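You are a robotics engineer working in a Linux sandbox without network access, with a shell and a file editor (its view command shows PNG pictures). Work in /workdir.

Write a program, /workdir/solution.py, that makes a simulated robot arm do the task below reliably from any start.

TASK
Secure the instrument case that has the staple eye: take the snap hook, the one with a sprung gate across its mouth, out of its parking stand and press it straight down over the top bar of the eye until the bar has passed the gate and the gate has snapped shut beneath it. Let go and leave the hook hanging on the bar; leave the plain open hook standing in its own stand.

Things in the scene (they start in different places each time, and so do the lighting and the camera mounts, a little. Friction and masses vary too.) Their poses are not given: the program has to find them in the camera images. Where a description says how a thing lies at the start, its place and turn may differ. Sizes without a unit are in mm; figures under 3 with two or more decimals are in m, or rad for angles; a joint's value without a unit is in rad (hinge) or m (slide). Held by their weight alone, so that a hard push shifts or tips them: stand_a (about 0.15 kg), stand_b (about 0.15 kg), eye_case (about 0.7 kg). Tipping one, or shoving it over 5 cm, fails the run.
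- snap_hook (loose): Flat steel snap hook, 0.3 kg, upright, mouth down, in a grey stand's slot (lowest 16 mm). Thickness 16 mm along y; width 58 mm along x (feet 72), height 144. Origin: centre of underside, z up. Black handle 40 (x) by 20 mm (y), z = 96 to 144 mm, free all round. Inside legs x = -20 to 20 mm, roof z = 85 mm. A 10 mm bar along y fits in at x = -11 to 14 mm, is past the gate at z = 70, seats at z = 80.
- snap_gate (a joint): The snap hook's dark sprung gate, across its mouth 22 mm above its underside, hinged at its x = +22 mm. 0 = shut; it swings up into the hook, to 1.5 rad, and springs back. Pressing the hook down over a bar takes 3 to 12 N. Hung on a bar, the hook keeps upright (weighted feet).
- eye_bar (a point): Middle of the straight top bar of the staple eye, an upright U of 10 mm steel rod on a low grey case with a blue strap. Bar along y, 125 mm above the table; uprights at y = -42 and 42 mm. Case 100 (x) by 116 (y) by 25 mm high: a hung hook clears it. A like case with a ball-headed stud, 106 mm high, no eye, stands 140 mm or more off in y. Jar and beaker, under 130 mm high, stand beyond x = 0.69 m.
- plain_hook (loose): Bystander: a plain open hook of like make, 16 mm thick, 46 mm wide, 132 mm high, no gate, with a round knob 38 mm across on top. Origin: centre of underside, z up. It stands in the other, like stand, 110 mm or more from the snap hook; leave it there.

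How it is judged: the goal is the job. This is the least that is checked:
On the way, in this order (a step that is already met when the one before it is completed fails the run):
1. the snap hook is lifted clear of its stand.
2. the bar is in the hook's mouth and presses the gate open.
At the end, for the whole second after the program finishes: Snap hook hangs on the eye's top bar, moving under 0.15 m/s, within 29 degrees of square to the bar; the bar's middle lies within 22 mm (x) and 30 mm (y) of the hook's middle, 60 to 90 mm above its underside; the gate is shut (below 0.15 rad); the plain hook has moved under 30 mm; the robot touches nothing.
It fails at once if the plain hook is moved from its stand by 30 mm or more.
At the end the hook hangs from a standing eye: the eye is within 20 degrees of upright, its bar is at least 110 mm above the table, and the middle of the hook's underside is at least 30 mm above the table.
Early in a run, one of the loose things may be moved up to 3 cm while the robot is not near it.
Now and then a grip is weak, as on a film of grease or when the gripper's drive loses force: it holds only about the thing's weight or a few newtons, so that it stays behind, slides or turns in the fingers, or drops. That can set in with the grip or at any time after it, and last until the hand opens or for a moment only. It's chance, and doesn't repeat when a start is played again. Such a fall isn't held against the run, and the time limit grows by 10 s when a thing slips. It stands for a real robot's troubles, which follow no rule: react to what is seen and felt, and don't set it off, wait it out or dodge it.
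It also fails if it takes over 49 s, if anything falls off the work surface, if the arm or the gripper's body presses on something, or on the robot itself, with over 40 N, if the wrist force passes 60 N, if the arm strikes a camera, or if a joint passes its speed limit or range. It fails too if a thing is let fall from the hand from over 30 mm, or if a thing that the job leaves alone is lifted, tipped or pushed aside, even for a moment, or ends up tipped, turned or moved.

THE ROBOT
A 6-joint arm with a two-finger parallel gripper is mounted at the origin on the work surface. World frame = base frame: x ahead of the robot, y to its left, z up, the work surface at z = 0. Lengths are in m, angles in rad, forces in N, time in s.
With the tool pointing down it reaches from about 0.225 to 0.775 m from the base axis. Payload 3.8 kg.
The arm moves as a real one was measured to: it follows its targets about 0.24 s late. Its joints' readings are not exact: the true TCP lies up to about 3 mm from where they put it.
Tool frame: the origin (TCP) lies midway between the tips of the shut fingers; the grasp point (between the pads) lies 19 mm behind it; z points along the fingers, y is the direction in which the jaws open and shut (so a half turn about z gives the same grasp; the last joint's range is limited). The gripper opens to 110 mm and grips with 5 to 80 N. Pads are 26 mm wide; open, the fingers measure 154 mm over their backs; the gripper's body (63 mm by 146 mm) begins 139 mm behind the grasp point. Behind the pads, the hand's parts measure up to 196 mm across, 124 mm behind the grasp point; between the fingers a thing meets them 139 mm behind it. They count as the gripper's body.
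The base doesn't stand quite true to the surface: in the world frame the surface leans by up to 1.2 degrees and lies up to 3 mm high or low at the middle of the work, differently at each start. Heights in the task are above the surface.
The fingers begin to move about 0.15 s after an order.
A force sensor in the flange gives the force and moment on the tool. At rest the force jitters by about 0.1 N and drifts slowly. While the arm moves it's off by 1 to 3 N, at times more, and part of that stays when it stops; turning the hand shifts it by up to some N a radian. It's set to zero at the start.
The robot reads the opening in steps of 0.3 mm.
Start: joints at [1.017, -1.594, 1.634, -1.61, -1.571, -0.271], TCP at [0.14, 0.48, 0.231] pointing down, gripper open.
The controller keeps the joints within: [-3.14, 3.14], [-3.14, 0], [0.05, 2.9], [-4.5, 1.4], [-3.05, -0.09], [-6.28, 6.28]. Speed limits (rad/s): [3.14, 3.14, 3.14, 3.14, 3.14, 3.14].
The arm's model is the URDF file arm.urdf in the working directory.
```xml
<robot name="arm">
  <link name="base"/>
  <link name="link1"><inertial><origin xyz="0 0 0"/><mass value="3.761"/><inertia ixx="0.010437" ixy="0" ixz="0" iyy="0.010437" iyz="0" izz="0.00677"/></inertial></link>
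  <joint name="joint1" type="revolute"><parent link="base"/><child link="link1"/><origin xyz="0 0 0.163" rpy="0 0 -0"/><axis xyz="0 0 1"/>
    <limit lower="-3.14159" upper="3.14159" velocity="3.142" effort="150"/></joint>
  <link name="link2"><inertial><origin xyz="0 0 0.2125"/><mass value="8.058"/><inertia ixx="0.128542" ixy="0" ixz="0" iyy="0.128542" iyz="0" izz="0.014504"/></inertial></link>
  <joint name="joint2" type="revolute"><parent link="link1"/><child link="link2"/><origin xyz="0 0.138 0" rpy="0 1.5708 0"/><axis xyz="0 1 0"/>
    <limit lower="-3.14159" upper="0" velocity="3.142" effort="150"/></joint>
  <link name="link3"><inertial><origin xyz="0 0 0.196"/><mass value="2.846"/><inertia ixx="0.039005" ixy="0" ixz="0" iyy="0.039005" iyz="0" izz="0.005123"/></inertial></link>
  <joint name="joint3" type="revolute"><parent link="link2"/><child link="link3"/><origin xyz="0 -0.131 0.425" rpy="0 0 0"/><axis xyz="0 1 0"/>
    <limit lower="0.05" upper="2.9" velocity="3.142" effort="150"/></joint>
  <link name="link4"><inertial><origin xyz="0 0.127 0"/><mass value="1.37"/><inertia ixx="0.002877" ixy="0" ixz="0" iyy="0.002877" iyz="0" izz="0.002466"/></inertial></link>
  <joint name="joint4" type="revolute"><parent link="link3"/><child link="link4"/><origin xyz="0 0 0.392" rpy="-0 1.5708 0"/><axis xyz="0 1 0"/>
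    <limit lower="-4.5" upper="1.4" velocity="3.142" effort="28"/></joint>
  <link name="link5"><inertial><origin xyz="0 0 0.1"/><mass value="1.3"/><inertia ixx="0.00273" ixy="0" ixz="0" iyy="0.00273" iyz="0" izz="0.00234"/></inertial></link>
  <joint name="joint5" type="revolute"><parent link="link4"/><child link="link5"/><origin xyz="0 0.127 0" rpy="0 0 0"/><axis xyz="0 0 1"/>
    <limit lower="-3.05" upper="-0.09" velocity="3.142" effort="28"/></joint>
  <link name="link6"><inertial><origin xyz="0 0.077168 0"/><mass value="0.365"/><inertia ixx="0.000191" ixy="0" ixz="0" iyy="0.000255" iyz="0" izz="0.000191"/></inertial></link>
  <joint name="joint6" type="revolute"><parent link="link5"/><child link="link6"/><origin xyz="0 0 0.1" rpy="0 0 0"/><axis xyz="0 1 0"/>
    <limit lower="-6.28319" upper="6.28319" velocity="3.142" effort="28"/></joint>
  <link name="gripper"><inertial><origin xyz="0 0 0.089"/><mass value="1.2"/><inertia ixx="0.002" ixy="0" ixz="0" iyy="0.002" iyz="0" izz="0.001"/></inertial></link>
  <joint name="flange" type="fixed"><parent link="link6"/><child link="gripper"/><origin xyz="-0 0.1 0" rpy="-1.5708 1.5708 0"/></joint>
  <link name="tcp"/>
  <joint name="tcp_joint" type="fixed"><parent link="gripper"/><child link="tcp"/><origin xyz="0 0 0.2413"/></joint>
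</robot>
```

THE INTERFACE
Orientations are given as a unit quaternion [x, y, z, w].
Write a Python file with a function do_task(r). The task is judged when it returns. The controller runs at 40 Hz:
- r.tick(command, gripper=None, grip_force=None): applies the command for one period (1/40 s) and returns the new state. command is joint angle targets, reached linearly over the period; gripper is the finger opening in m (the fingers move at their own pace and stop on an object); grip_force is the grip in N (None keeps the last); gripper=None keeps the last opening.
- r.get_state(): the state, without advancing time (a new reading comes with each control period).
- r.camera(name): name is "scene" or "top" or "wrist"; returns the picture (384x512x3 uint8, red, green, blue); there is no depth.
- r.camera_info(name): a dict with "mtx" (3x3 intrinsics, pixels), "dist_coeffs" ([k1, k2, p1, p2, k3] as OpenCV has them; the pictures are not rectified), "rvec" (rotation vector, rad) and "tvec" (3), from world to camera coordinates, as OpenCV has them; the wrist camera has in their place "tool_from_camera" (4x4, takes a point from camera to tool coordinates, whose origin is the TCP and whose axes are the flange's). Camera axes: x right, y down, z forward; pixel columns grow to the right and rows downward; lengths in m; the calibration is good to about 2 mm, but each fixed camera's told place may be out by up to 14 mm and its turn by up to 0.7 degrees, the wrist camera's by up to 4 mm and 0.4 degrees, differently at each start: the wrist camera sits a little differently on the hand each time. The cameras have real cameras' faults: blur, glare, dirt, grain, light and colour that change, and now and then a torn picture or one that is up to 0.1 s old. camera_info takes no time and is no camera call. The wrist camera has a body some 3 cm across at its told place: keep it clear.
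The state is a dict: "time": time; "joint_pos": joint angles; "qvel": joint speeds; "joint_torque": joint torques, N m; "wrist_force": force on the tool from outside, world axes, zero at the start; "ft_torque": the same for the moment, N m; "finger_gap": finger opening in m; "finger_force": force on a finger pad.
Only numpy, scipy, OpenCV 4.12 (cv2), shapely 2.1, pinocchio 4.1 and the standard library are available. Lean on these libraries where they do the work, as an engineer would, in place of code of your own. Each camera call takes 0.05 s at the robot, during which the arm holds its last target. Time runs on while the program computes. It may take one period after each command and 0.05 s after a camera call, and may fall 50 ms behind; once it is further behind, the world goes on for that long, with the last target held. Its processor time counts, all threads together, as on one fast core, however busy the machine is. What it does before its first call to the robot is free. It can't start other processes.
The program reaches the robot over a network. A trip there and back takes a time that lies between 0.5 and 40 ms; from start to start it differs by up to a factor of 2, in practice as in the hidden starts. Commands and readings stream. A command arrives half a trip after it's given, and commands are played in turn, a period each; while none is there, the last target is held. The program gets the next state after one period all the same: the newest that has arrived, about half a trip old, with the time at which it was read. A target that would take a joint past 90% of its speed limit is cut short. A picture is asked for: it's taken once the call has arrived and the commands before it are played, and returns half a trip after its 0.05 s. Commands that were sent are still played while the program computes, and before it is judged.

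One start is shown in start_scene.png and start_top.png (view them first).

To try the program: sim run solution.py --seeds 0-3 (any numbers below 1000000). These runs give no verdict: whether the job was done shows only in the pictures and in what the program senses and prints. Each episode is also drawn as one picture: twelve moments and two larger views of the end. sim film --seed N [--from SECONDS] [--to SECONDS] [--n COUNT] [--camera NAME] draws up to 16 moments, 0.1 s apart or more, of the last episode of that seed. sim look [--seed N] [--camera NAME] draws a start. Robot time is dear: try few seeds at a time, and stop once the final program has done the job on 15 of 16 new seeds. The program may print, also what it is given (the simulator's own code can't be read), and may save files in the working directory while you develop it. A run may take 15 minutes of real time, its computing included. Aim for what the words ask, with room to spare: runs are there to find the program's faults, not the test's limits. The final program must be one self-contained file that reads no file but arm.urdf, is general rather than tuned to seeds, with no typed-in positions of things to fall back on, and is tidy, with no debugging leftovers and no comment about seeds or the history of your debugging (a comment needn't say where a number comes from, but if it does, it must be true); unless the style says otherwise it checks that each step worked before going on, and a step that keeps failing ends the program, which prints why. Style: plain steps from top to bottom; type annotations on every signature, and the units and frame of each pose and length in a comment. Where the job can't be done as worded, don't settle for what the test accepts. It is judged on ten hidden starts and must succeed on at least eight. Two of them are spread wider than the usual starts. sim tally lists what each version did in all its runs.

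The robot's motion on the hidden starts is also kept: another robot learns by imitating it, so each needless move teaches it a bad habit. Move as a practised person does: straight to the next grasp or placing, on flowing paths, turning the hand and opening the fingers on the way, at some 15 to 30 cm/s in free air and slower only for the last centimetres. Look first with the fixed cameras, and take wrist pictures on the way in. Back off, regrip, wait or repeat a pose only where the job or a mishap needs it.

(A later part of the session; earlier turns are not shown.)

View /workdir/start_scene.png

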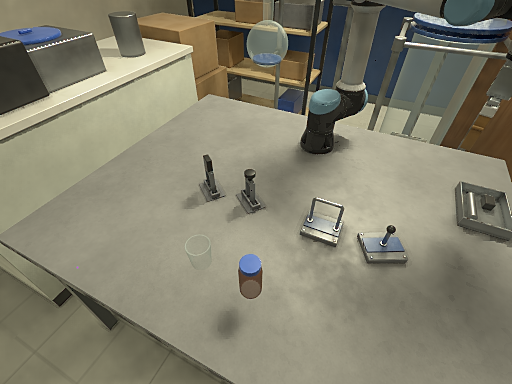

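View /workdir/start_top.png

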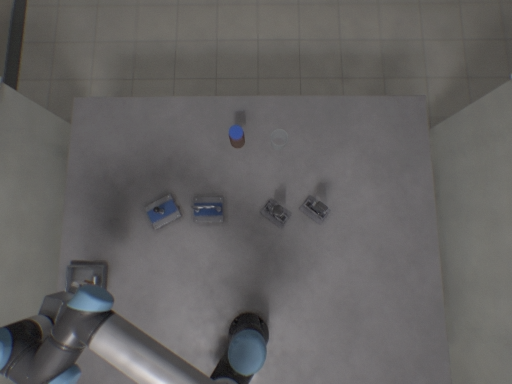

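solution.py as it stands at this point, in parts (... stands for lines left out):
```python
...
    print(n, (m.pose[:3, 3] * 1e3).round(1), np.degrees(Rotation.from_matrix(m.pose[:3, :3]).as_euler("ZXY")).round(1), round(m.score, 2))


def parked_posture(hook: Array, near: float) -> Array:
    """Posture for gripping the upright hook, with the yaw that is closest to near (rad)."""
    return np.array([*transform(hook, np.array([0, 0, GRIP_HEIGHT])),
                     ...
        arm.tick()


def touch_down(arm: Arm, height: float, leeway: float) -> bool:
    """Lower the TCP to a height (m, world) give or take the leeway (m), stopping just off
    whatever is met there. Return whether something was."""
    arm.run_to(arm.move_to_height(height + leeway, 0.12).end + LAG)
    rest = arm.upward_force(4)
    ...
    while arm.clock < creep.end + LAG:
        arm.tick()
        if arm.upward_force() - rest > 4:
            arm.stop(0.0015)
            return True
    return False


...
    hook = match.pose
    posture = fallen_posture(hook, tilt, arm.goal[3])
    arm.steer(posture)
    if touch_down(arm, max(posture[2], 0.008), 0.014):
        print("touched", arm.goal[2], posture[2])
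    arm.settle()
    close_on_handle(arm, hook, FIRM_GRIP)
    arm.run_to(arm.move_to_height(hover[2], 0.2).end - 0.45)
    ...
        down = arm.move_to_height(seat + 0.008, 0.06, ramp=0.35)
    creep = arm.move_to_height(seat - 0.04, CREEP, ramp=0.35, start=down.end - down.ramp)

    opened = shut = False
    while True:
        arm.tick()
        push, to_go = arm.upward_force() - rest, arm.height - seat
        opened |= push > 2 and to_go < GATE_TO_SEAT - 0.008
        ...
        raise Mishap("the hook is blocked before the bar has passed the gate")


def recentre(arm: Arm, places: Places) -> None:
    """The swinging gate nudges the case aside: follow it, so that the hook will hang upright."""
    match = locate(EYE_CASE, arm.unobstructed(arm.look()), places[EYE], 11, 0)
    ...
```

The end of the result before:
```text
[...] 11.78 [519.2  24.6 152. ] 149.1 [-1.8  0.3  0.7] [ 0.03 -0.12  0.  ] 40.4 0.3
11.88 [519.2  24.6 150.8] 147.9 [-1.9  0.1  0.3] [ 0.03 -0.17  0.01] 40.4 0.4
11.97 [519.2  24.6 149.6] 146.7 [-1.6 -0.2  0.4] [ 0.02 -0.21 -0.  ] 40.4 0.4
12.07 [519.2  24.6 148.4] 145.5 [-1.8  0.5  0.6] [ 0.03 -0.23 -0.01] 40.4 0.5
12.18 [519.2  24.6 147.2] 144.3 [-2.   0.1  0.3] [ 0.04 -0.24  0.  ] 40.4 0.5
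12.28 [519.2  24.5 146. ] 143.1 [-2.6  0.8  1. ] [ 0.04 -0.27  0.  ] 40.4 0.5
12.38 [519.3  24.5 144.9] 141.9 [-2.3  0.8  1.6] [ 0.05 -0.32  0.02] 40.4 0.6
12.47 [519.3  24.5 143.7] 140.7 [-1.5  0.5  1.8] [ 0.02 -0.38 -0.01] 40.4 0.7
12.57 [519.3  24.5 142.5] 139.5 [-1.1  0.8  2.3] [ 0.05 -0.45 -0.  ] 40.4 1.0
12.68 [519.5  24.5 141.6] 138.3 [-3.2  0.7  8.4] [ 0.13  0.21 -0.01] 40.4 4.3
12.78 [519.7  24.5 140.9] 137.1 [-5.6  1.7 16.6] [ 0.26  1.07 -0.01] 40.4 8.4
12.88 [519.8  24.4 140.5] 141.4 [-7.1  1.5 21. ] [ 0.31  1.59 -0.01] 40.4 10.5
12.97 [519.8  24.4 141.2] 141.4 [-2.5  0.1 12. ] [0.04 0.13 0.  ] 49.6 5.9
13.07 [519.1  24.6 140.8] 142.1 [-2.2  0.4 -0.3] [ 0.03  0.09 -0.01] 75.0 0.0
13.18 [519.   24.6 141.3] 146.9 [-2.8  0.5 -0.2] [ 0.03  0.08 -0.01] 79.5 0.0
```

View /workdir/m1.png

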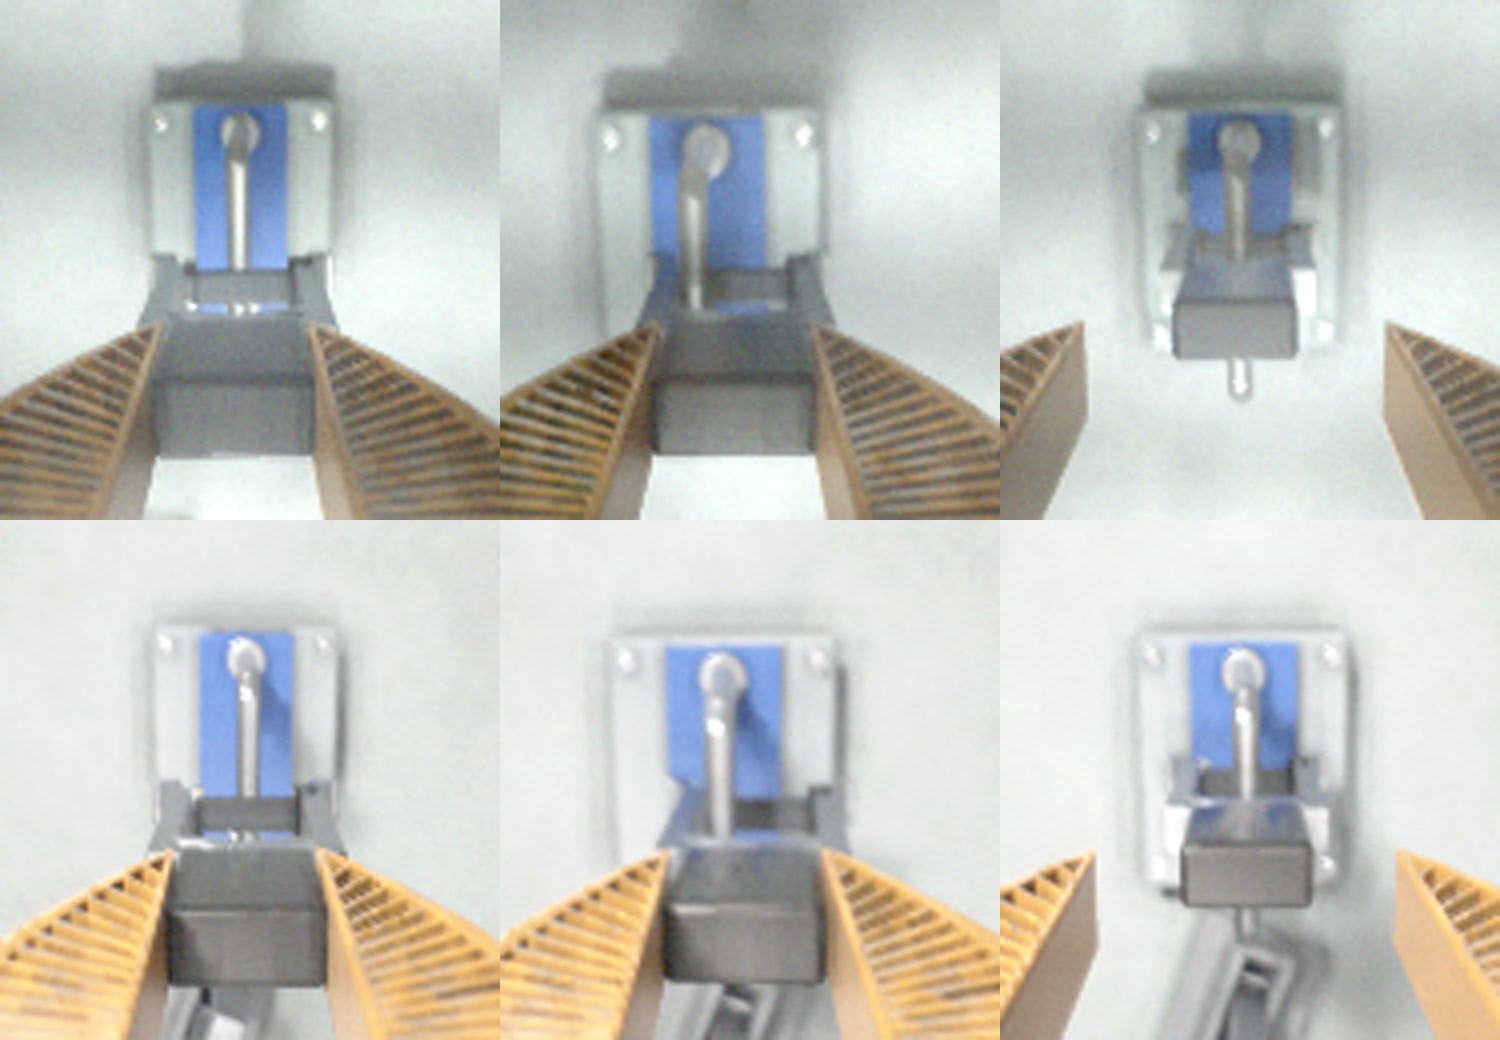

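```bash
cd /workdir; cp p_task.py p_task_dbg.py; python - <<'E'
import re
s=open('p_task.py').read()
a=s.index('def show(');b=s.index('def parked_posture');s=s[:a]+s[b:]
s=s.replace('''    if touch_down(arm, max(posture[2], 0.008), 0.014):
        print("touched", arm.goal[2], posture[2])
''','''    touch_down(arm, max(posture[2], 0.008), 0.014)
''')
s=''.join(l for l in s.splitlines(True) if not re.search(r'\bshow\(|print\("(  slide|gate at|seat at)',l))
s=s.replace('''leeway: float) -> bool:''','''leeway: float) -> None:''').replace("whatever is met there. Return whether something was.","whatever is met there.").replace('''            arm.stop(0.0015)
            return True
    return False
''','''            arm.stop(0.0015)
            return
''')
a=s.index("    opened = shut = False");b=s.index("def recentre")
s=s[:a]+'''    opened = shut = False
    pushed_high = 0.0  # N, the last force before the final 12 mm
    while True:
        arm.tick()
        push, to_go = arm.upward_force() - rest, arm.height - seat  # N, m
        opened |= push > 2 and to_go < GATE_TO_SEAT - 0.008
        if opened and not shut and push < 1 and to_go < 0.04:
            shut = True
            recentre(arm, places)
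        if to_go > 0.012:
            pushed_high = push
        # With the gate out of the way a light touch is the seat; otherwise it takes more than the gate can give.
        if push > (4 if shut and to_go < 0.01 and pushed_high < 2 else 18):
            break
        if arm.clock > creep.end:
            raise Mishap("the bar didn't reach its seat")
    arm.stop(0.0005)
    if not shut and to_go > 0.012:
        raise Mishap("the hook is blocked before the bar has passed the gate")


'''+s[b:]
s=s.replace('''    opened = shut = False
    pushed_high = 0.0  # N, the last force before the final 12 mm
''','''    opened = shut = free = False
''').replace('''        if to_go > 0.012:
            pushed_high = push
''','''        free |= shut and push < 1 and to_go < 0.012
''').replace("        # With the gate out of the way a light touch is the seat; otherwise it takes more than the gate can give.\n        if push > (4 if shut and to_go < 0.01 and pushed_high < 2 else 18):",
"        if push > (4 if free else 18):  # a light touch will do once the gate is known to be out of the way")
open('p_task.py','w').write(s)
E
cat p_vision.py p_task.py > solution.py; awk 'length>115{print FILENAME": "FNR": "length}' solution.py; wc -l solution.py; sed -n '1,330p' solution.py
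```

```bash
cd /workdir; sed -n '/^# -* arm/,/^class Arm/p;/parts of steps/,$p' solution.py
```

```text
solution.py: 731: 120
solution.py: 757: 119
solution.py: 954: 118
978 solution.py
"""Hang the snap hook on the staple eye.

Things are found by matching the edges of their 3-D shapes to the pictures: roughly with the
fixed cameras, then finely with the wrist camera on the way in. The jaws close across the
handle's 40 mm width, which centres the hook in the direction in which the bar must enter it.

Units: m, rad, s and N unless marked. A pose is a 4x4 matrix that takes points from a thing's
own frame to the world frame, unless its comment names another frame.
"""
from __future__ import annotations

import itertools
from dataclasses import dataclass, replace
from typing import Any, Sequence

import cv2
import numpy as np
import pinocchio as pin
from numpy.lib.stride_tricks import sliding_window_view
from scipy.spatial.transform import Rotation

cv2.setNumThreads(1)
Array = np.ndarray

# ------------------------------------------------------------------------------------ poses


def make_pose(position: Sequence[float], rotvec: Sequence[float] = (0, 0, 0)) -> Array:
    """Pose from a position (m) and a rotation vector (rad), both in the parent frame."""
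    pose = np.eye(4)
    pose[:3, :3] = Rotation.from_rotvec(rotvec).as_matrix()
    pose[:3, 3] = position
    return pose


def nudged(pose: Array, steps: Array) -> Array:
    """The pose moved by each row of steps: shift (m), then turn (rad) about its own origin,
    both along the parent frame's axes."""
    poses = np.tile(pose, (len(steps), 1, 1))
    poses[:, :3, :3] = Rotation.from_rotvec(steps[:, 3:]).as_matrix() @ pose[:3, :3]
    poses[:, :3, 3] += steps[:, :3]
    return poses


def turned(pose: Array, angles: Array) -> Array:
    """The pose turned about the parent frame's z axis by each of the angles (rad)."""
    return nudged(pose, np.outer(angles, [0, 0, 0, 0, 0, 1]))


def transform(pose: Array, points: Array) -> Array:
    """Points (m, own frame) in the pose's parent frame."""
    return points @ pose[:3, :3].T + pose[:3, 3]


# ----------------------------------------------------------------------------------- shapes
# Shapes are drawn in mm, each in its own frame. An edge sample is a row of
# (point, direction, radius); with a radius it stands for one side of a round rod's outline.


@dataclass
class Shape:
    edges: Array  # (n, 7) edge samples, m, own frame
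    solids: Array  # (m, 2, 3) low and high corners of the boxes that hide edges, m, own frame


def make_shape(edges: list[Array], solids: list[Array]) -> Shape:
    """Shape in m from parts in mm."""
    scale = np.array([1e-3] * 3 + [1] * 3 + [1e-3])
    return Shape((np.vstack(edges) * scale).astype(np.float32),
                 (np.reshape(solids, (-1, 2, 3)) * 1e-3).astype(np.float32))


def line(*corners: Sequence[float], radius: float = 0.0) -> Array:
    """Samples, 5 mm apart, along a chain of edges or rods (mm)."""
    rows = []
    for a, b in itertools.pairwise(np.array(corners, float)):
        length = np.linalg.norm(b - a)
        count = max(1, round(length / 5))
        for side, share in itertools.product({radius, -radius}, (np.arange(count) + 0.5) / count):
            rows.append([*(a + share * (b - a)), *((b - a) / length), side])
    return np.array(rows)


def rectangle(x: float, y: float, z: float) -> Array:
    """Level rectangle with half sides x and y at height z (mm)."""
    return line((-x, -y, z), (x, -y, z), (x, y, z), (-x, y, z), (-x, -y, z))


def corner_posts(x: float, y: float, low: float, high: float) -> Array:
    """The four upright edges of a box with half sides x and y (mm)."""
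    return np.vstack([line((a, b, low), (a, b, high)) for a in (-x, x) for b in (-y, y)])


def ring(radius: float, z: float, y: float = 0.0) -> Array:
    """Level circle about the point (0, y, z) (mm)."""
    angles = np.linspace(0, 2 * np.pi, round(1.3 * radius), endpoint=False)
    return np.array([[radius * c, y + radius * s, z, -s, c, 0, 0]
                     for c, s in zip(np.cos(angles), np.sin(angles))])


def ball(radius: float, z: float) -> Array:
    """Outline of a ball about the point (0, 0, z) (mm)."""
    return ring(radius, z) * [0, 0, 1, 1, 1, 1, 0] + [0, 0, 0, 0, 0, 0, radius]


def block(x: float, y: float, low: float, high: float, centre_x: float = 0.0) -> Array:
    """Corners of a box with half sides x and y (mm)."""
    return np.array([[centre_x - x, -y, low], [centre_x + x, y, high]])


# Hooks: origin at the centre of the underside. Rounded edges show a little inside the true size.
STAND_EDGES = [rectangle(51, 35, 0), rectangle(42, 10, 16), rectangle(48, 16, 16)]
STAND_SOLIDS = [block(48, 16, -6, 16)]
HANDLE_EDGES = [rectangle(19.3, 9.3, 144), corner_posts(19.3, 9.3, 97, 144), rectangle(19.3, 9.3, 97)]
FRAME_EDGES = [rectangle(29, 8, 96), corner_posts(29, 8, 16, 96), corner_posts(20, 8, 16, 85)]
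GATE_EDGES = [line((-20, y, 24), (20, y, 24)) for y in (-6, 6)]
ROOF_EDGES = [line((-20, y, 77), (-6, y, 85), (6, y, 85), (20, y, 77)) for y in (-8, 8)]
FOOT_EDGES = [line((24 * s, y, 0), (36 * s, y, 0), (29 * s, y, 16)) for s in (-1, 1) for y in (-8, 8)]
SNAP_SOLIDS = [block(19.3, 9.3, 96, 144), block(29, 8, 85, 96),
               block(4.5, 8, 0, 85, 24.5), block(4.5, 8, 0, 85, -24.5)]
STAND = make_shape(STAND_EDGES, STAND_SOLIDS)
HANDLE_TOP = make_shape(HANDLE_EDGES[:1], [])
HANDLE = make_shape(HANDLE_EDGES, SNAP_SOLIDS[:1])
SNAP = make_shape(HANDLE_EDGES + FRAME_EDGES + GATE_EDGES + ROOF_EDGES + FOOT_EDGES, SNAP_SOLIDS)
PARKED_SNAP = make_shape(STAND_EDGES + 2 * HANDLE_EDGES + FRAME_EDGES, STAND_SOLIDS + SNAP_SOLIDS)
PARKED_PLAIN = make_shape(
    STAND_EDGES + 2 * [ring(19, 132), ring(19, 120)]
    + [rectangle(23, 8, 96), corner_posts(23, 8, 16, 96), corner_posts(16, 8, 16, 84),
       line((0, 0, 96), (0, 0, 120), radius=7)],
    STAND_SOLIDS + [block(15, 15, 120, 132), block(23, 8, 84, 96),
                    block(3.5, 8, 0, 84, 19.5), block(3.5, 8, 0, 84, -19.5)])

# Cases: origin on the table below the middle.
CASE_EDGES = [rectangle(49, 57, 25), rectangle(24.5, 55, 26)]
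EYE_CASE = make_shape(
    CASE_EDGES + [ring(10, 29, 42), ring(10, 29, -42),
                  line((0, -42, 30), (0, -42, 117), (0, -34, 125), (0, 34, 125), (0, 42, 117),
                       (0, 42, 30), radius=4.5)],
    [block(49, 57, 0, 25)])
STUD_CASE = make_shape(
    CASE_EDGES + [ring(10, 29), line((0, 0, 30), (0, 0, 82), radius=6)] + 2 * [ball(13, 93)],
    [block(49, 57, 0, 25)])

SNAP_HOOK, PLAIN_HOOK, EYE, STUD = "snap hook", "plain hook", "eye case", "stud case"
SHAPES = {SNAP_HOOK: PARKED_SNAP, PLAIN_HOOK: PARKED_PLAIN, EYE: EYE_CASE, STUD: STUD_CASE}
LOOKALIKES = {SNAP_HOOK: PLAIN_HOOK, EYE: STUD}
STAND_FLOOR = 0.006  # m: a parked hook's underside above the table
BAR = np.array([0, 0, 0.125])  # m, eye case frame: middle of the bar
SEAT = np.array([0, 0, 0.080])  # m, hook frame: where the bar seats
HOOK_MIDDLE = np.array([0, 0, 0.072])  # m, hook frame


def fingertips(gap: float) -> Shape:
    """Outline of the fingers' last 50 mm at an opening of gap (m), in the tool frame."""
    edges = []
    for side in (-1, 1):
        y = side * gap * 500
        edges += [line((-12, y + side * 22.5, -50), (-11, y + side * 4.5, 0)),
                  line((-11, y, 0), (11, y, 0)), line((-11, y, 0), (11, y, 0), (15, y, -50))]
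    return make_shape(edges, [])


# ----------------------------------------------------------------------------------- vision


@dataclass
class View:
    matrix: Array  # 3x3 intrinsics, pixels
    camera: Array  # the camera's pose, m: in the world frame, or in the tool frame for things in the hand
    field: Array  # per pixel: edge strength (0 to 1) times (cos, sin) of twice the edge's heading


@dataclass
class Match:
    pose: Array  # m, in the frame that the view's camera pose is given in
    score: float  # mean agreement of the shape's edges with the picture's, at most 1


def edge_field(picture: Array) -> Array:
    """Edges of brightness and of blue against red, whichever side is the darker."""
    mix = np.array([[0.3, 0.5, 0.2], [-0.5, 0.0, 0.5]])
    brightness, blueness = cv2.split(cv2.transform(picture.astype(np.float32), mix))
    cos2 = sin2 = 0
    for layer in (cv2.GaussianBlur(brightness, (5, 5), 0.6), cv2.GaussianBlur(blueness, (7, 7), 1.2)):
        across, down = cv2.Sobel(layer, -1, 1, 0, scale=1 / 8), cv2.Sobel(layer, -1, 0, 1, scale=1 / 8)
        cos2, sin2 = cos2 + down * down - across * across, sin2 - 2 * across * down
    slope = cv2.sqrt(cv2.magnitude(cos2, sin2)) + 1e-5
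    # The slope that counts half rises with the light nearby and with the grain.
    half_strength = 0.03 * cv2.blur(brightness, (25, 25)) + 0.3 + 2 * float(np.median(slope[::8, ::8]))
    gain = 1 / (slope * (slope + half_strength))
    return cv2.merge([cos2 * gain, sin2 * gain])


def fixed_view(picture: Array, info: dict[str, Any]) -> View:
    """View of a fixed camera, rectified."""
    matrix = np.array(info["mtx"], float)
    picture = cv2.undistort(picture, matrix, np.array(info["dist_coeffs"], float))
    return View(matrix, np.linalg.inv(make_pose(np.ravel(info["tvec"]), np.ravel(info["rvec"]))),
                edge_field(picture))


def project(view: View, poses: Array, points: Array) -> Array:
    """Pixels (poses, points, 2) of points (m, own frame) for each of the poses."""
    lens = (view.matrix @ (np.linalg.inv(view.camera) @ poses)[:, :3]).astype(np.float32)
    image = points.astype(np.float32) @ lens[:, :, :3].transpose(0, 2, 1) + lens[:, None, :, 3]
    return image[..., :2] / np.maximum(image[..., 2:], 1e-3)


def points_at_height(view: View, pixels: Array, heights: Array | float) -> Array:
    """The points (m, world) at the given heights (m) that are seen at the pixels."""
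    rays = np.c_[pixels, np.ones(len(pixels))] @ (view.camera[:3, :3] @ np.linalg.inv(view.matrix)).T
    return view.camera[:3, 3] + rays * ((heights - view.camera[2, 3]) / rays[:, 2])[:, None]


def outline(shape: Shape, view: View, poses: Array) -> tuple[Array, Array]:
    """For each pose: the edge samples' places (m, own frame), and weights whose product with the
    edge field there is the score. Hidden samples weigh nothing."""
    eye = (np.linalg.inv(poses) @ view.camera)[:, None, :3, 3].astype(np.float32)
    centre, direction, radius = shape.edges[:, :3], shape.edges[:, 3:6], shape.edges[:, 6:]
    sideways = np.cross(direction, eye - centre)
    points = centre + radius * sideways / (np.linalg.norm(sideways, axis=2, keepdims=True) + 1e-9)
    per_ray = np.ascontiguousarray(np.moveaxis(1 / (eye - points + 1e-9), 2, 0))
    start = np.ascontiguousarray(np.moveaxis(points, 2, 0))
    seen = np.ones(points.shape[:2], bool)
    for low, high in shape.solids[..., None, None]:
        a, b = (low + 5e-4 - start) * per_ray, (high - 5e-4 - start) * per_ray
        seen &= np.minimum(a, b).max(0).clip(0) > np.maximum(a, b).min(0)
    run = project(view, poses, points + 1e-3 * direction) - project(view, poses, points)
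    length = np.hypot(run[..., 0], run[..., 1]) + 1e-6
    weights = np.stack([run[..., 0] ** 2 - run[..., 1] ** 2, 2 * run[..., 0] * run[..., 1]], 2)
    return points, weights * (seen / length / (length * seen).sum(1, keepdims=True))[..., None]


def score(shape: Shape, view: View, poses: Array) -> Array:
    """How well the shape fits the view at each of the poses."""
    points, weights = outline(shape, view, poses)
    return (cv2.remap(view.field, project(view, poses, points), None, cv2.INTER_LINEAR) * weights).sum((1, 2))


def search(shape: Shape, view: View, poses: Array, reach: int) -> list[Match]:
    """For each pose, the best level shift within reach (pixels)."""
    points, weights = outline(Shape(shape.edges[::2], shape.solids), view, poses)
    size, pad = 2 * reach + 1, 2 * reach + 1
    pixels = np.rint(project(view, poses, points)).astype(int) + pad - reach
    field = cv2.copyMakeBorder(view.field, pad, pad, pad, pad, cv2.BORDER_CONSTANT)
    windows = sliding_window_view(field.reshape(len(field), -1), (size, 2 * size))[:, ::2]
    pixels = pixels.clip(0, np.array(windows.shape[1::-1]) - 1)
    middle = shape.edges[:, :3].mean(0)
    found = []
    for pixel, weight in zip(pixels, weights):
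        seen = weight.any(1)
        sums = weight[seen].T @ windows[pixel[seen, 1], pixel[seen, 0]].reshape(seen.sum(), -1)
        scores = cv2.GaussianBlur((sums[0, ::2] + sums[1, 1::2]).reshape(size, size), (3, 3), 0.6)
        _, peak, _, best = cv2.minMaxLoc(scores)
        found.append((*best, peak))
    found = np.array(found)
    middles = poses[:, :3, :3] @ middle + poses[:, :3, 3]
    seen_at = project(view, poses, middle[None])[:, 0] + found[:, :2] - reach
    moved = poses.copy()
    moved[:, :3, 3] += points_at_height(view, seen_at, middles[:, 2]) - middles
    return [Match(pose, peak) for pose, peak in zip(moved, found[:, 2])]


def refine(shape: Shape, views: Sequence[View], pose: Array, axes: Array) -> Match:
    """Climb to the best match in all the views. Each row of axes is a first step, as in nudged."""
    steps = np.array(list(itertools.product((0, -1, 1), repeat=len(axes)))) @ axes
    for scale in (1.0, 0.5, 0.25):
        outlines = [outline(shape, view, pose[None]) for view in views]
        for _ in range(4):
            poses = nudged(pose, scale * steps)
            scores = np.zeros(len(poses))
            for view, (points, weights) in zip(views, outlines):
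                seen = weights[0].any(1)
                found = cv2.remap(view.field, project(view, poses, points[0, seen]), None, cv2.INTER_LINEAR)
                scores += found.reshape(len(poses), -1) @ weights[0, seen].ravel() / len(views)
            pose = poses[scores.argmax()]
            if scores.argmax() == 0:
                break
    return Match(pose, float(scores.max()))


def best_of(matches: Sequence[Match]) -> Match:
    return max(matches, key=lambda match: match.score)


def total_score(matches: Sequence[Match]) -> float:
    return sum(match.score for match in matches)


ALL_AXES = np.diag([0.002, 0.002, 0.003, 0.04, 0.04, 0.04])  # first steps: m and rad, parent frame
SHIFT_AXES = ALL_AXES[[0, 1]]
LEVEL_AXES = ALL_AXES[[0, 1, 5]]
UPRIGHT_AXES = ALL_AXES[[0, 1, 2, 5]]


def locate(shape: Shape, view: View, pose: Array, reach: int, turn: float) -> Match:
    """Best match within reach (pixels) and turn (rad) of the pose, at the pose's height."""
    turns = np.linspace(-turn, turn, 1 + 2 * round(turn / 0.1))
    rough = best_of(search(shape, view, turned(pose, turns), reach))
    return refine(shape, [view], rough.pose, LEVEL_AXES if turn else SHIFT_AXES)


def busy_spots(view: View, count: int) -> Array:
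    """Points (m, world) within the arm's reach that cover the patches of edges seen from above."""
    per_metre = view.matrix[0, 0] / view.camera[2, 3]  # pixels
    busy = cv2.GaussianBlur(cv2.magnitude(*cv2.split(view.field)), (0, 0), 0.032 * per_metre)
    rim = [(radius * np.cos(angle), radius * np.sin(angle), 0)  # m, world
           for radius, way in ((0.775, 1), (0.25, -1)) for angle in way * np.linspace(-1.1, 1.1, 12)]
    inside = np.zeros_like(busy)
    cv2.fillPoly(inside, project(view, np.eye(4)[None], np.array(rim)).astype(np.int32), 1)
    busy *= inside
    pixels = []
    for _ in range(count):
        pixels.append(cv2.minMaxLoc(busy)[3])
        cv2.circle(busy, pixels[-1], round(0.075 * per_metre), 0, cv2.FILLED)
    return points_at_height(view, np.array(pixels), 0.03)


def survey(top: View, scene: View) -> dict[str, Match]:
    """Find the two hooks and the two cases in the fixed views, each at a different place."""
    spots = busy_spots(top, 9)
    turns = np.radians(np.arange(0, 180, 12))
    options = []
    for name, shape in SHAPES.items():
        height = STAND_FLOOR if name in (SNAP_HOOK, PLAIN_HOOK) else 0.0  # m, world
        pairs = []
        for spot in spots:
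            above = search(shape, top, turned(make_pose([*spot[:2], height]), turns), 12)
            above = sorted(above, key=lambda match: match.score)[-9:]
            aside = search(shape, scene, np.array([match.pose for match in above]), 14)
```

```text
# -------------------------------------------------------------------------------------- arm
# A posture is (x, y, z, yaw, tilt): the TCP (m, world), the heading of the tool's x axis (rad),
# and the tool's lean from straight down about the jaws' axis (rad).

PERIOD = 0.025  # s
LAG = 0.25  # s by which the arm trails its targets
CRUISE = 0.28  # m/s in free air
TURN_RATE = 1.2  # rad/s
JOINT_SPEED = 2.4  # rad/s at most
EMPTY_GAP = 0.028  # m: below this opening the fingers have lost the handle
HAND_BODY_ROW = 298  # the hand's body fills the wrist picture below this row
MODEL = pin.buildModelFromUrdf("arm.urdf")
DATA = MODEL.createData()
TCP = MODEL.getFrameId("tcp")


class Mishap(Exception):
    """A step that didn't work, and may be tried again."""


class Failure(Exception):
    """The job can't go on."""


def tool_pose(joints: Array) -> Array:
    """The TCP's pose at the joint angles (rad)."""
    pin.framesForwardKinematics(MODEL, DATA, np.asarray(joints, float))
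    return DATA.oMf[TCP].homogeneous.copy()


def posture_pose(posture: Array) -> Array:
    """The TCP's pose in a posture."""
    pose = make_pose(posture[:3])
    pose[:3, :3] = Rotation.from_euler("ZXY", [posture[3], np.pi, posture[4]]).as_matrix()
    return pose


def solve_joints(pose: Array, joints: Array) -> Array:
    """Joint angles (rad) near the given ones that put the TCP at the pose."""
    for _ in range(3):
        error = pin.log6(pin.SE3(tool_pose(joints)).actInv(pin.SE3(pose))).vector
        jacobian = pin.computeFrameJacobian(MODEL, DATA, joints, TCP)
        joints = joints + np.linalg.solve(jacobian.T @ jacobian + 1e-4 * np.eye(6), jacobian.T @ error)
    return joints.clip(MODEL.lowerPositionLimit + 0.1, MODEL.upperPositionLimit - 0.1)


def within_reach(postures: Sequence[Array], joints: Array) -> bool:
    """Whether the arm can go from the joint angles (rad) through the postures, clear of itself."""
    for start, end in itertools.pairwise(postures):
        for posture in np.linspace(start, end, 25):
            pose = posture_pose(posture)
            joints = solve_joints(pose, joints)
            wrist = transform(pose, np.array([0, 0, -0.34]))  # m, world
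            if np.abs(tool_pose(joints) - pose).max() > 0.003 or np.hypot(*wrist[:2]) < 0.22 or joints[2] > 2.75:
                return False
    return True


def heading(axis: Array) -> float:
    """Direction (rad) of a world vector, seen from above."""
    return float(np.arctan2(axis[1], axis[0]))


def nearest_heading(angle: float, near: float) -> float:
    """The angle (rad), give or take half turns, that is closest to another."""
    return near + (angle - near + np.pi / 2) % np.pi - np.pi / 2


@dataclass
class Stroke:
    """A straight change of posture at a steady speed, with smooth ramps at both ends."""
    change: Array  # of posture: m and rad, world
    start: float  # s
    steady: float  # s that it would take without ramps
    ramp: float  # s

    @property
    def end(self) -> float:
        return self.start + self.steady + self.ramp

    def stretch(self, length: float) -> None:
        """Give it another length (m) at the same speed; it must not have begun to slow down."""
        factor = length / np.linalg.norm(self.change[:3])
        self.change, self.steady = self.change * factor, self.steady * factor

    def cut(self, time: float) -> None:
        """Begin to slow down at the time (s), if that is earlier than planned."""
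        factor = np.clip((time - self.start) / self.steady, 1e-9, 1)
        self.change, self.steady = self.change * factor, self.steady * factor

    def done_by(self, time: float) -> Array:
        """The part of the change that is made by the time (s)."""
        elapsed = np.array([time - self.start, time - self.start - self.steady])
        share = (elapsed / self.ramp).clip(0, 1)
        run = self.ramp * (share ** 3 - share ** 4 / 2) + (elapsed - self.ramp).clip(0)
        return self.change * (run[0] - run[1]) / self.steady


class Arm:
# ---------------------------------------------------------------------------- parts of steps

Places = dict[str, Array]  # pose (m, world) of each thing; the snap hook's is that in its stand

OBSTACLES = {**SHAPES, SNAP_HOOK: STAND}  # what stands on the table once the snap hook is taken
GRIP_HEIGHT = 0.108  # m, hook frame: the TCP, 12 mm above the hook's shoulders
OPENING = 0.080  # m: 20 mm of room on each side of the handle
LIGHT_GRIP, FIRM_GRIP = 30.0, 75.0  # N
APPROACH_HEIGHT = 0.215  # m, world: the empty hand's TCP, above everything on the table
CARRY_CLEARANCE = 0.120  # m that the carried hook is above its seated height: it clears everything
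GATE_TO_SEAT = 0.062  # m that the hook goes down from touching the gate to its seat
CREEP = 0.012  # m/s when feeling for a hard contact
WHOLE_SCORE, PART_SCORE = 0.26, 0.13  # least match of a thing in full view, and of one half hidden


def find(arm: Arm, places: Places, name: str) -> None:
    """First wrist sighting of a thing, which may have been moved: update its place, and make
    sure that it is not its lookalike."""
    for turn in (0.3, np.pi / 2, np.pi / 2):
        view = arm.look()
        follow_hook(arm, view)
        view = arm.unobstructed(view)
        match = locate(SHAPES[name], view, places[name], 36, turn)
        other = LOOKALIKES[name]
        if locate(SHAPES[other], view, match.pose, 6, 0.1).score > max(WHOLE_SCORE, match.score + 0.05):
            places[name], places[other] = places[other], match.pose
            raise Mishap(f"the {other} was taken for the {name}")
        if match.score > WHOLE_SCORE:
            places[name] = match.pose
            return
        arm.run_to(arm.clock + 0.25)
    raise Mishap(f"the wrist camera doesn't find the {name}")


def track(arm: Arm, places: Places, name: str, reach: int, turn: float) -> View:
    """Update a thing's place from a wrist view, and return the view. A bad picture is taken again."""
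    for _ in range(3):
        view = arm.look()
        follow_hook(arm, view)
        view = arm.unobstructed(view)
        match = locate(SHAPES[name], view, places[name], reach, turn)
        if match.score > (WHOLE_SCORE if arm.held is None else PART_SCORE):
            places[name] = match.pose
            return view
        arm.run_to(arm.clock + 0.1)
        reach = 20
    raise Mishap(f"the wrist camera lost sight of the {name}")


def follow_hook(arm: Arm, view: View) -> float:
    """Update a gripped hook's pose in the hand from a wrist view, and squeeze harder if it has
    moved. Return how far (m) it has slid out."""
    if arm.held is None:
        return 0.0
    view = arm.in_tool_frame(view)
    if -arm.held[2, 2] < 0.95:  # gripped at a slant: its weight may have turned it about the pads
        pads = make_pose([0, 0, -0.008])  # m, tool frame
        swings = nudged(pads, np.outer(np.linspace(-0.6, 0.6, 25), [0, 0, 0, 0, 1, 0]))
        poses = swings @ np.linalg.inv(pads) @ arm.held
        arm.held = refine(SNAP, [view], poses[score(SNAP, view, poses).argmax()], ALL_AXES[[0, 2, 4]]).pose
        return 0.0
    slides = np.arange(-0.012, 0.036, 0.002)
    poses = nudged(arm.held, np.outer(slides, [*-arm.held[:3, 2], 0, 0, 0]))
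    scores = score(HANDLE_TOP, view, poses)
    best = scores.argmax()
    if abs(slides[best]) < 0.005 or scores[best] < np.interp(0, slides, scores) + 0.15:
        return 0.0
    arm.held, arm.squeeze = poses[best], FIRM_GRIP
    return float(slides[best])


def parked_posture(hook: Array, near: float) -> Array:
    """Posture for gripping the upright hook, with the yaw that is closest to near (rad)."""
    return np.array([*transform(hook, np.array([0, 0, GRIP_HEIGHT])),
                     nearest_heading(heading(hook[:3, 1]), near), 0])


def seat_posture(held: Array, eye: Array, near: float) -> Array:
    """Posture in which a hook held so (m, tool frame) is upright and seated on the middle of the
    bar, with the yaw that is closest to near (rad)."""
    posture = np.array([0, 0, 0, nearest_heading(heading(eye[:3, 1]), near), np.arctan2(held[0, 2], -held[2, 2])])
    posture[:3] = transform(eye, BAR) - transform(posture_pose(posture) @ held, SEAT)
    return posture


def close_on_handle(arm: Arm, hook: Array, force: float) -> None:
    """Grip the hook at this pose with the force (N), and check that the handle is held."""
    arm.opening, arm.squeeze = 0.0, force
    deadline = arm.clock + 1.0
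    while arm.clock < deadline and arm.state["finger_force"] < force / 2:
        arm.tick()
    if not EMPTY_GAP < arm.gap < 0.046:
        raise Mishap(f"the fingers closed to {arm.gap * 1000:.0f} mm, not on the handle")
    if arm.state["finger_force"] < force / 2:
        raise Mishap("the grip is weak")
    arm.held = np.linalg.inv(posture_pose(arm.goal)) @ hook


def open_hand(arm: Arm) -> None:
    """Open the fingers until they are off the handle."""
    arm.held, arm.opening = None, OPENING
    deadline = arm.clock + 1.0
    while arm.gap < 0.048 and arm.clock < deadline:
        arm.tick()


def touch_down(arm: Arm, height: float, leeway: float) -> None:
    """Lower the TCP to a height (m, world) give or take the leeway (m), stopping just off
    whatever is met there."""
    arm.run_to(arm.move_to_height(height + leeway, 0.12).end + LAG)
    rest = arm.upward_force(4)
    creep = arm.move_to_height(height - leeway, CREEP, ramp=0.2)
    while arm.clock < creep.end + LAG:
        arm.tick()
        if arm.upward_force() - rest > 4:
            arm.stop(0.0015)
            return


def hand_is_clear(posture: Array, places: Places) -> bool:
    """Whether the open hand, in the posture, keeps off the stands, the plain hook and the cases,
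    and above the part of the table where the jar and the beaker stand."""
    glassware = np.mgrid[0.69:0.9:0.01, -0.5:0.5:0.02, 0.13:0.14].reshape(3, -1).T  # m, world
    points = np.vstack([glassware] + [transform(places[name], shape.edges[:, :3]) for name, shape in OBSTACLES.items()])
    points = points[points[:, 2] > posture[2] - 0.005]
    x, y, z = np.abs(transform(np.linalg.inv(posture_pose(posture)), points)).T  # m, tool frame
    fingers = (x < 0.02) & (z < 0.14) & (y > OPENING / 2 - 0.012) & (y < OPENING / 2 + 0.008 + 0.3 * z)
    body = (x < 0.045) & (z > 0.135) & (y < 0.1)
    return not (fingers | body).any()


def fallen_posture(hook: Array, tilt: float, near: float) -> Array:
    """Posture for gripping the lying hook with the hand tilted (rad) over the handle's end, so
    that the hand needn't lie level once the hook is upright. The yaw is closest to near (rad)."""
    yaw = near + (heading(hook[:3, 2]) - near + np.pi) % (2 * np.pi) - np.pi
    return np.array([*transform(hook, np.array([0, 0, 0.115])), yaw, -tilt])


# ------------------------------------------------------------------------------------ steps


def look_over_table(arm: Arm) -> Places:
    """Find the things with the fixed cameras, and correct the wrist camera's place on the hand
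    from where it sees the fingertips."""
    fingers, view = fingertips(arm.gap), arm.in_tool_frame(arm.look())
    match = refine(fingers, [view], search(fingers, view, np.eye(4)[None], 7)[0].pose, SHIFT_AXES)
    if match.score > 0.4:
        arm.mount = np.linalg.inv(match.pose) @ arm.mount
    for _ in range(3):
        found = survey(*(fixed_view(arm.robot.camera(name), arm.robot.camera_info(name)) for name in ("top", "scene")))
        if min(found[SNAP_HOOK].score, found[EYE].score) > 0.22:
            return {name: match.pose for name, match in found.items()}
    raise Failure("the fixed cameras don't show both the snap hook and the eye")


def take_from_stand(arm: Arm, places: Places) -> None:
    """Reach over the parked hook, grip its handle and lift it clear."""
    bar_yaw = nearest_heading(heading(places[EYE][:3, 1]), arm.goal[3])
    posture = parked_posture(places[SNAP_HOOK], bar_yaw)
    across = arm.move([*posture[:2], APPROACH_HEIGHT, *posture[3:]] - arm.goal, ramp=0.6)
    arm.opening = OPENING
    arm.run_to(across.end - 0.45)
    find(arm, places, SNAP_HOOK)
    arm.steer(parked_posture(places[SNAP_HOOK], arm.goal[3]))

    down = arm.move_to_height(posture[2], 0.13, start=arm.finish - 0.15)
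    heights = [STAND_FLOOR]  # m, world: the hook's underside as expected, then as seen
    for time, reach in ((0.45, 14), (0.8, 6)):
        arm.run_to(down.start + time)
        view = track(arm, places, SNAP_HOOK, reach, 0.1)
        heights.append(refine(PARKED_SNAP, [view], places[SNAP_HOOK], UPRIGHT_AXES).pose[2, 3])
        arm.steer(parked_posture(places[SNAP_HOOK], arm.goal[3]))
    hook = places[SNAP_HOOK].copy()
    hook[2, 3] = np.clip(np.mean(heights), STAND_FLOOR - 0.006, STAND_FLOOR + 0.01)
    arm.move_to_height(hook[2, 3] + GRIP_HEIGHT, 0.13, ramp=0.2)
    while np.linalg.norm(arm.tool[:3, 3] - arm.goal[:3]) > 0.006 and arm.clock < arm.finish + LAG:
        arm.tick()
    close_on_handle(arm, hook, LIGHT_GRIP)
    holds = nudged(arm.held, np.outer(np.linspace(-0.007, 0.007, 29), [1, 0, 0, 0, 0, 0]))
    arm.held = holds[score(HANDLE_TOP, arm.in_tool_frame(arm.look()), holds).argmax()]

    gripped_at = arm.goal[2]  # m, world
    up = arm.move_to_height(seat_posture(arm.held, places[EYE], bar_yaw)[2] + CARRY_CLEARANCE, 0.22)
    arm.run_to(up.end - 0.45)
    slide = follow_hook(arm, arm.look())
    if slide > 0:
        arm.brake()
        touch_down(arm, gripped_at + slide + 0.004, 0.016)
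        open_hand(arm)
        raise Mishap("the hook slid in the fingers and was put back")


def take_fallen(arm: Arm, places: Places, hook: Array, first_view: View) -> None:
    """Grip the lying hook at a slant, lift it, and set off for the eye, swinging it upright."""
    for tilt, half_turns in itertools.product(np.radians([45, 30, 15]), (0, 1, -1)):
        posture = fallen_posture(hook, tilt, arm.goal[3])
        above = posture + [0, 0, 0.17, 0, 0]
        held = np.linalg.inv(posture_pose(posture)) @ hook
        hover = seat_posture(held, places[EYE], posture[3] + half_turns * np.pi) + [0, 0, CARRY_CLEARANCE, 0, 0]
        raised = np.array([*posture[:2], hover[2], *posture[3:]])
        if hand_is_clear(posture, places) and within_reach([arm.goal, above, posture, raised, hover], arm.joints):
            break
    else:
        raise Failure("the hand can't get at the fallen hook")
    arm.opening = OPENING
    arm.move(above - arm.goal, ramp=0.6)
    arm.settle()
    match = refine_fallen([first_view, arm.unobstructed(arm.look())], hook)
    if match.score < WHOLE_SCORE:
        raise Mishap("the fallen hook isn't where it was seen")
    hook = match.pose
    posture = fallen_posture(hook, tilt, arm.goal[3])
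    arm.steer(posture)
    touch_down(arm, max(posture[2], 0.008), 0.014)
    arm.settle()
    close_on_handle(arm, hook, FIRM_GRIP)
    arm.run_to(arm.move_to_height(hover[2], 0.2).end - 0.45)
    arm.move(hover - arm.goal, ramp=0.6)


def carry_to_eye(arm: Arm, places: Places) -> None:
    """Bring the hook above the middle of the bar, square to it."""
    def hover() -> Array:
        return seat_posture(arm.held, places[EYE], arm.goal[3]) + [0, 0, CARRY_CLEARANCE, 0, 0]

    arm.move(hover() - arm.goal, ramp=0.6)
    arm.run_to(arm.finish - 0.45)
    find(arm, places, EYE)
    arm.move(hover() - arm.goal, ramp=0.3)
    arm.run_to(arm.finish)
    track(arm, places, EYE, 14, 0)
    arm.steer(hover())


def press_onto_bar(arm: Arm, places: Places) -> None:
    """Press the hook down, feeling for the gate to open, the gate to shut and the bar to seat."""
    def seated() -> Array:
        return seat_posture(arm.held, places[EYE], arm.goal[3])

    for _ in range(3):
        down = arm.move_to_height(seated()[2] + 0.018, 0.06, ramp=0.35)
        arm.run_to(down.start + 0.45)
        track(arm, places, EYE, 8, 0)
        if abs(arm.steer(seated())[:3] @ places[EYE][:3, 0]) < 0.005:
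            break
        down.cut(arm.clock)
        arm.move_to_height(seated()[2] + CARRY_CLEARANCE - 0.01, 0.1, ramp=0.3)
        arm.run_to(arm.finish)
    else:
        raise Mishap("the hook won't line up with the bar")

    while arm.height > seated()[2] + GATE_TO_SEAT + 0.025 and arm.clock < down.end:
        arm.tick()
    rest = arm.upward_force(10)
    while arm.upward_force() - rest < 1.6:
        if arm.clock > down.end + LAG:
            raise Mishap("the gate didn't meet the bar")
        arm.tick()
    seat = arm.height - GATE_TO_SEAT  # m, world: the TCP's height with the bar seated
    if arm.clock < down.end - down.ramp:
        down.stretch(arm.goal[2] - down.change[2] - seat - 0.008)
    else:
        down = arm.move_to_height(seat + 0.008, 0.06, ramp=0.35)
    creep = arm.move_to_height(seat - 0.04, CREEP, ramp=0.35, start=down.end - down.ramp)

    opened = shut = free = False
    while True:
        arm.tick()
        push, to_go = arm.upward_force() - rest, arm.height - seat  # N, m
        opened |= push > 2 and to_go < GATE_TO_SEAT - 0.008
        if opened and not shut and push < 1 and to_go < 0.04:
            shut = True
            recentre(arm, places)
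        free |= shut and push < 1 and to_go < 0.012
        if push > (4 if free else 18):  # a light touch will do once the gate is known to be out of the way
            break
        if arm.clock > creep.end:
            raise Mishap("the bar didn't reach its seat")
    arm.stop(0.0005)
    if not shut and to_go > 0.012:
        raise Mishap("the hook is blocked before the bar has passed the gate")


def recentre(arm: Arm, places: Places) -> None:
    """The swinging gate nudges the case aside: follow it, so that the hook will hang upright."""
    match = locate(EYE_CASE, arm.unobstructed(arm.look()), places[EYE], 11, 0)
    if match.score > 0.09:  # little of the case shows from here
        across_bar = places[EYE][:3, 0]
        shift = across_bar * np.clip((match.pose - places[EYE])[:3, 3] @ across_bar, -0.015, 0.015)  # m, world
        places[EYE][:3, 3] += shift
        arm.move(shift, ramp=0.25)


def let_go(arm: Arm, places: Places) -> None:
    """Open the hand, rise, and check that the hook hangs on the bar."""
    open_hand(arm)
    arm.run_to(arm.move([0, 0, 0.07], 0.18).end + LAG)
    if not any(hangs_on_bar(arm.unobstructed(arm.look()), places[EYE]) for _ in range(2)):
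        raise Mishap("the hook isn't seen hanging on the bar")


def back_off(arm: Arm) -> None:
    """After a mishap: slow down, open the hand unless it holds the hook, and rise clear."""
    arm.brake()
    if arm.held is None:
        open_hand(arm)
    clear = APPROACH_HEIGHT if arm.held is None else 0.28  # m, world
    if arm.goal[2] < clear:
        arm.run_to(arm.move_to_height(clear, 0.18).end)


def look_for_hook(arm: Arm, places: Places, lost_at: Array) -> tuple[str, Array, View]:
    """Find the hook that left the hand at a point (m, world). Return whether it is "hanging",
    "parked" or "fallen", with its pose and the view that shows it."""
    at_stand, at_eye = (np.linalg.norm(places[name][:2, 3] - lost_at[:2]) < 0.08 for name in (SNAP_HOOK, EYE))
    forward = np.array([np.cos(arm.goal[3]), np.sin(arm.goal[3])])
    # Viewpoints, m along the tool's x axis: the camera sees best on its own side of the fingers.
    for ahead in (0.0, 0.12, 0.26) if at_stand or at_eye else (0.12, 0.26, -0.05):
        spot = lost_at[:2] + ahead * forward
        spot *= np.clip(np.linalg.norm(spot), 0.3, 0.75) / np.linalg.norm(spot)
        arm.steer(np.array([*spot, 0, arm.goal[3], 0]), ramp=0.5)
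        arm.settle()
        view = rest = arm.unobstructed(arm.look())
        for name, shape in OBSTACLES.items():
            match = locate(shape, view, places[name], 18, 0.3)
            if match.score > WHOLE_SCORE:
                places[name], rest = match.pose, without(rest, shape, match.pose)
        if at_eye and hangs_on_bar(view, places[EYE]):
            return "hanging", places[EYE] @ make_pose(BAR - SEAT), view
        parked = locate(PARKED_SNAP, view, places[SNAP_HOOK], 8, 0.1)
        if parked.score > WHOLE_SCORE and refine(HANDLE_TOP, [view], parked.pose, SHIFT_AXES).score > 0.35:
            places[SNAP_HOOK] = parked.pose
            return "parked", parked.pose, view
        fallen = find_fallen(rest)
        if fallen.score > 0.35:
            return "fallen", fallen.pose, view
    raise Failure("the hook is lost")


def hang_hook(arm: Arm) -> None:
    """The whole job. After a mishap it goes on from wherever the hook is then."""
    places = look_over_table(arm)
    lost_at = None  # m, world: where the hand last had the hook
    for _ in range(5):
        try:
            if arm.held is None:
                state, hook, view = ("parked", None, None) if lost_at is None else look_for_hook(arm, places, lost_at)
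                if state == "hanging":
                    return
                if state == "parked":
                    take_from_stand(arm, places)
                else:
                    take_fallen(arm, places, hook, view)
            carry_to_eye(arm, places)
            press_onto_bar(arm, places)
            let_go(arm, places)
            return
        except Mishap as mishap:
            print(f"{arm.state['time']:.1f} s: {mishap}")
            if arm.squeeze is not None:
                lost_at = arm.tool[:3, 3]
            back_off(arm)
    raise Failure("too many mishaps")


def do_task(r: Any) -> None:
    try:
        hang_hook(Arm(r))
        print("Done: the snap hook hangs on the eye.")
    except (Failure, Mishap) as reason:
        print(f"Gave up: {reason}.")
```

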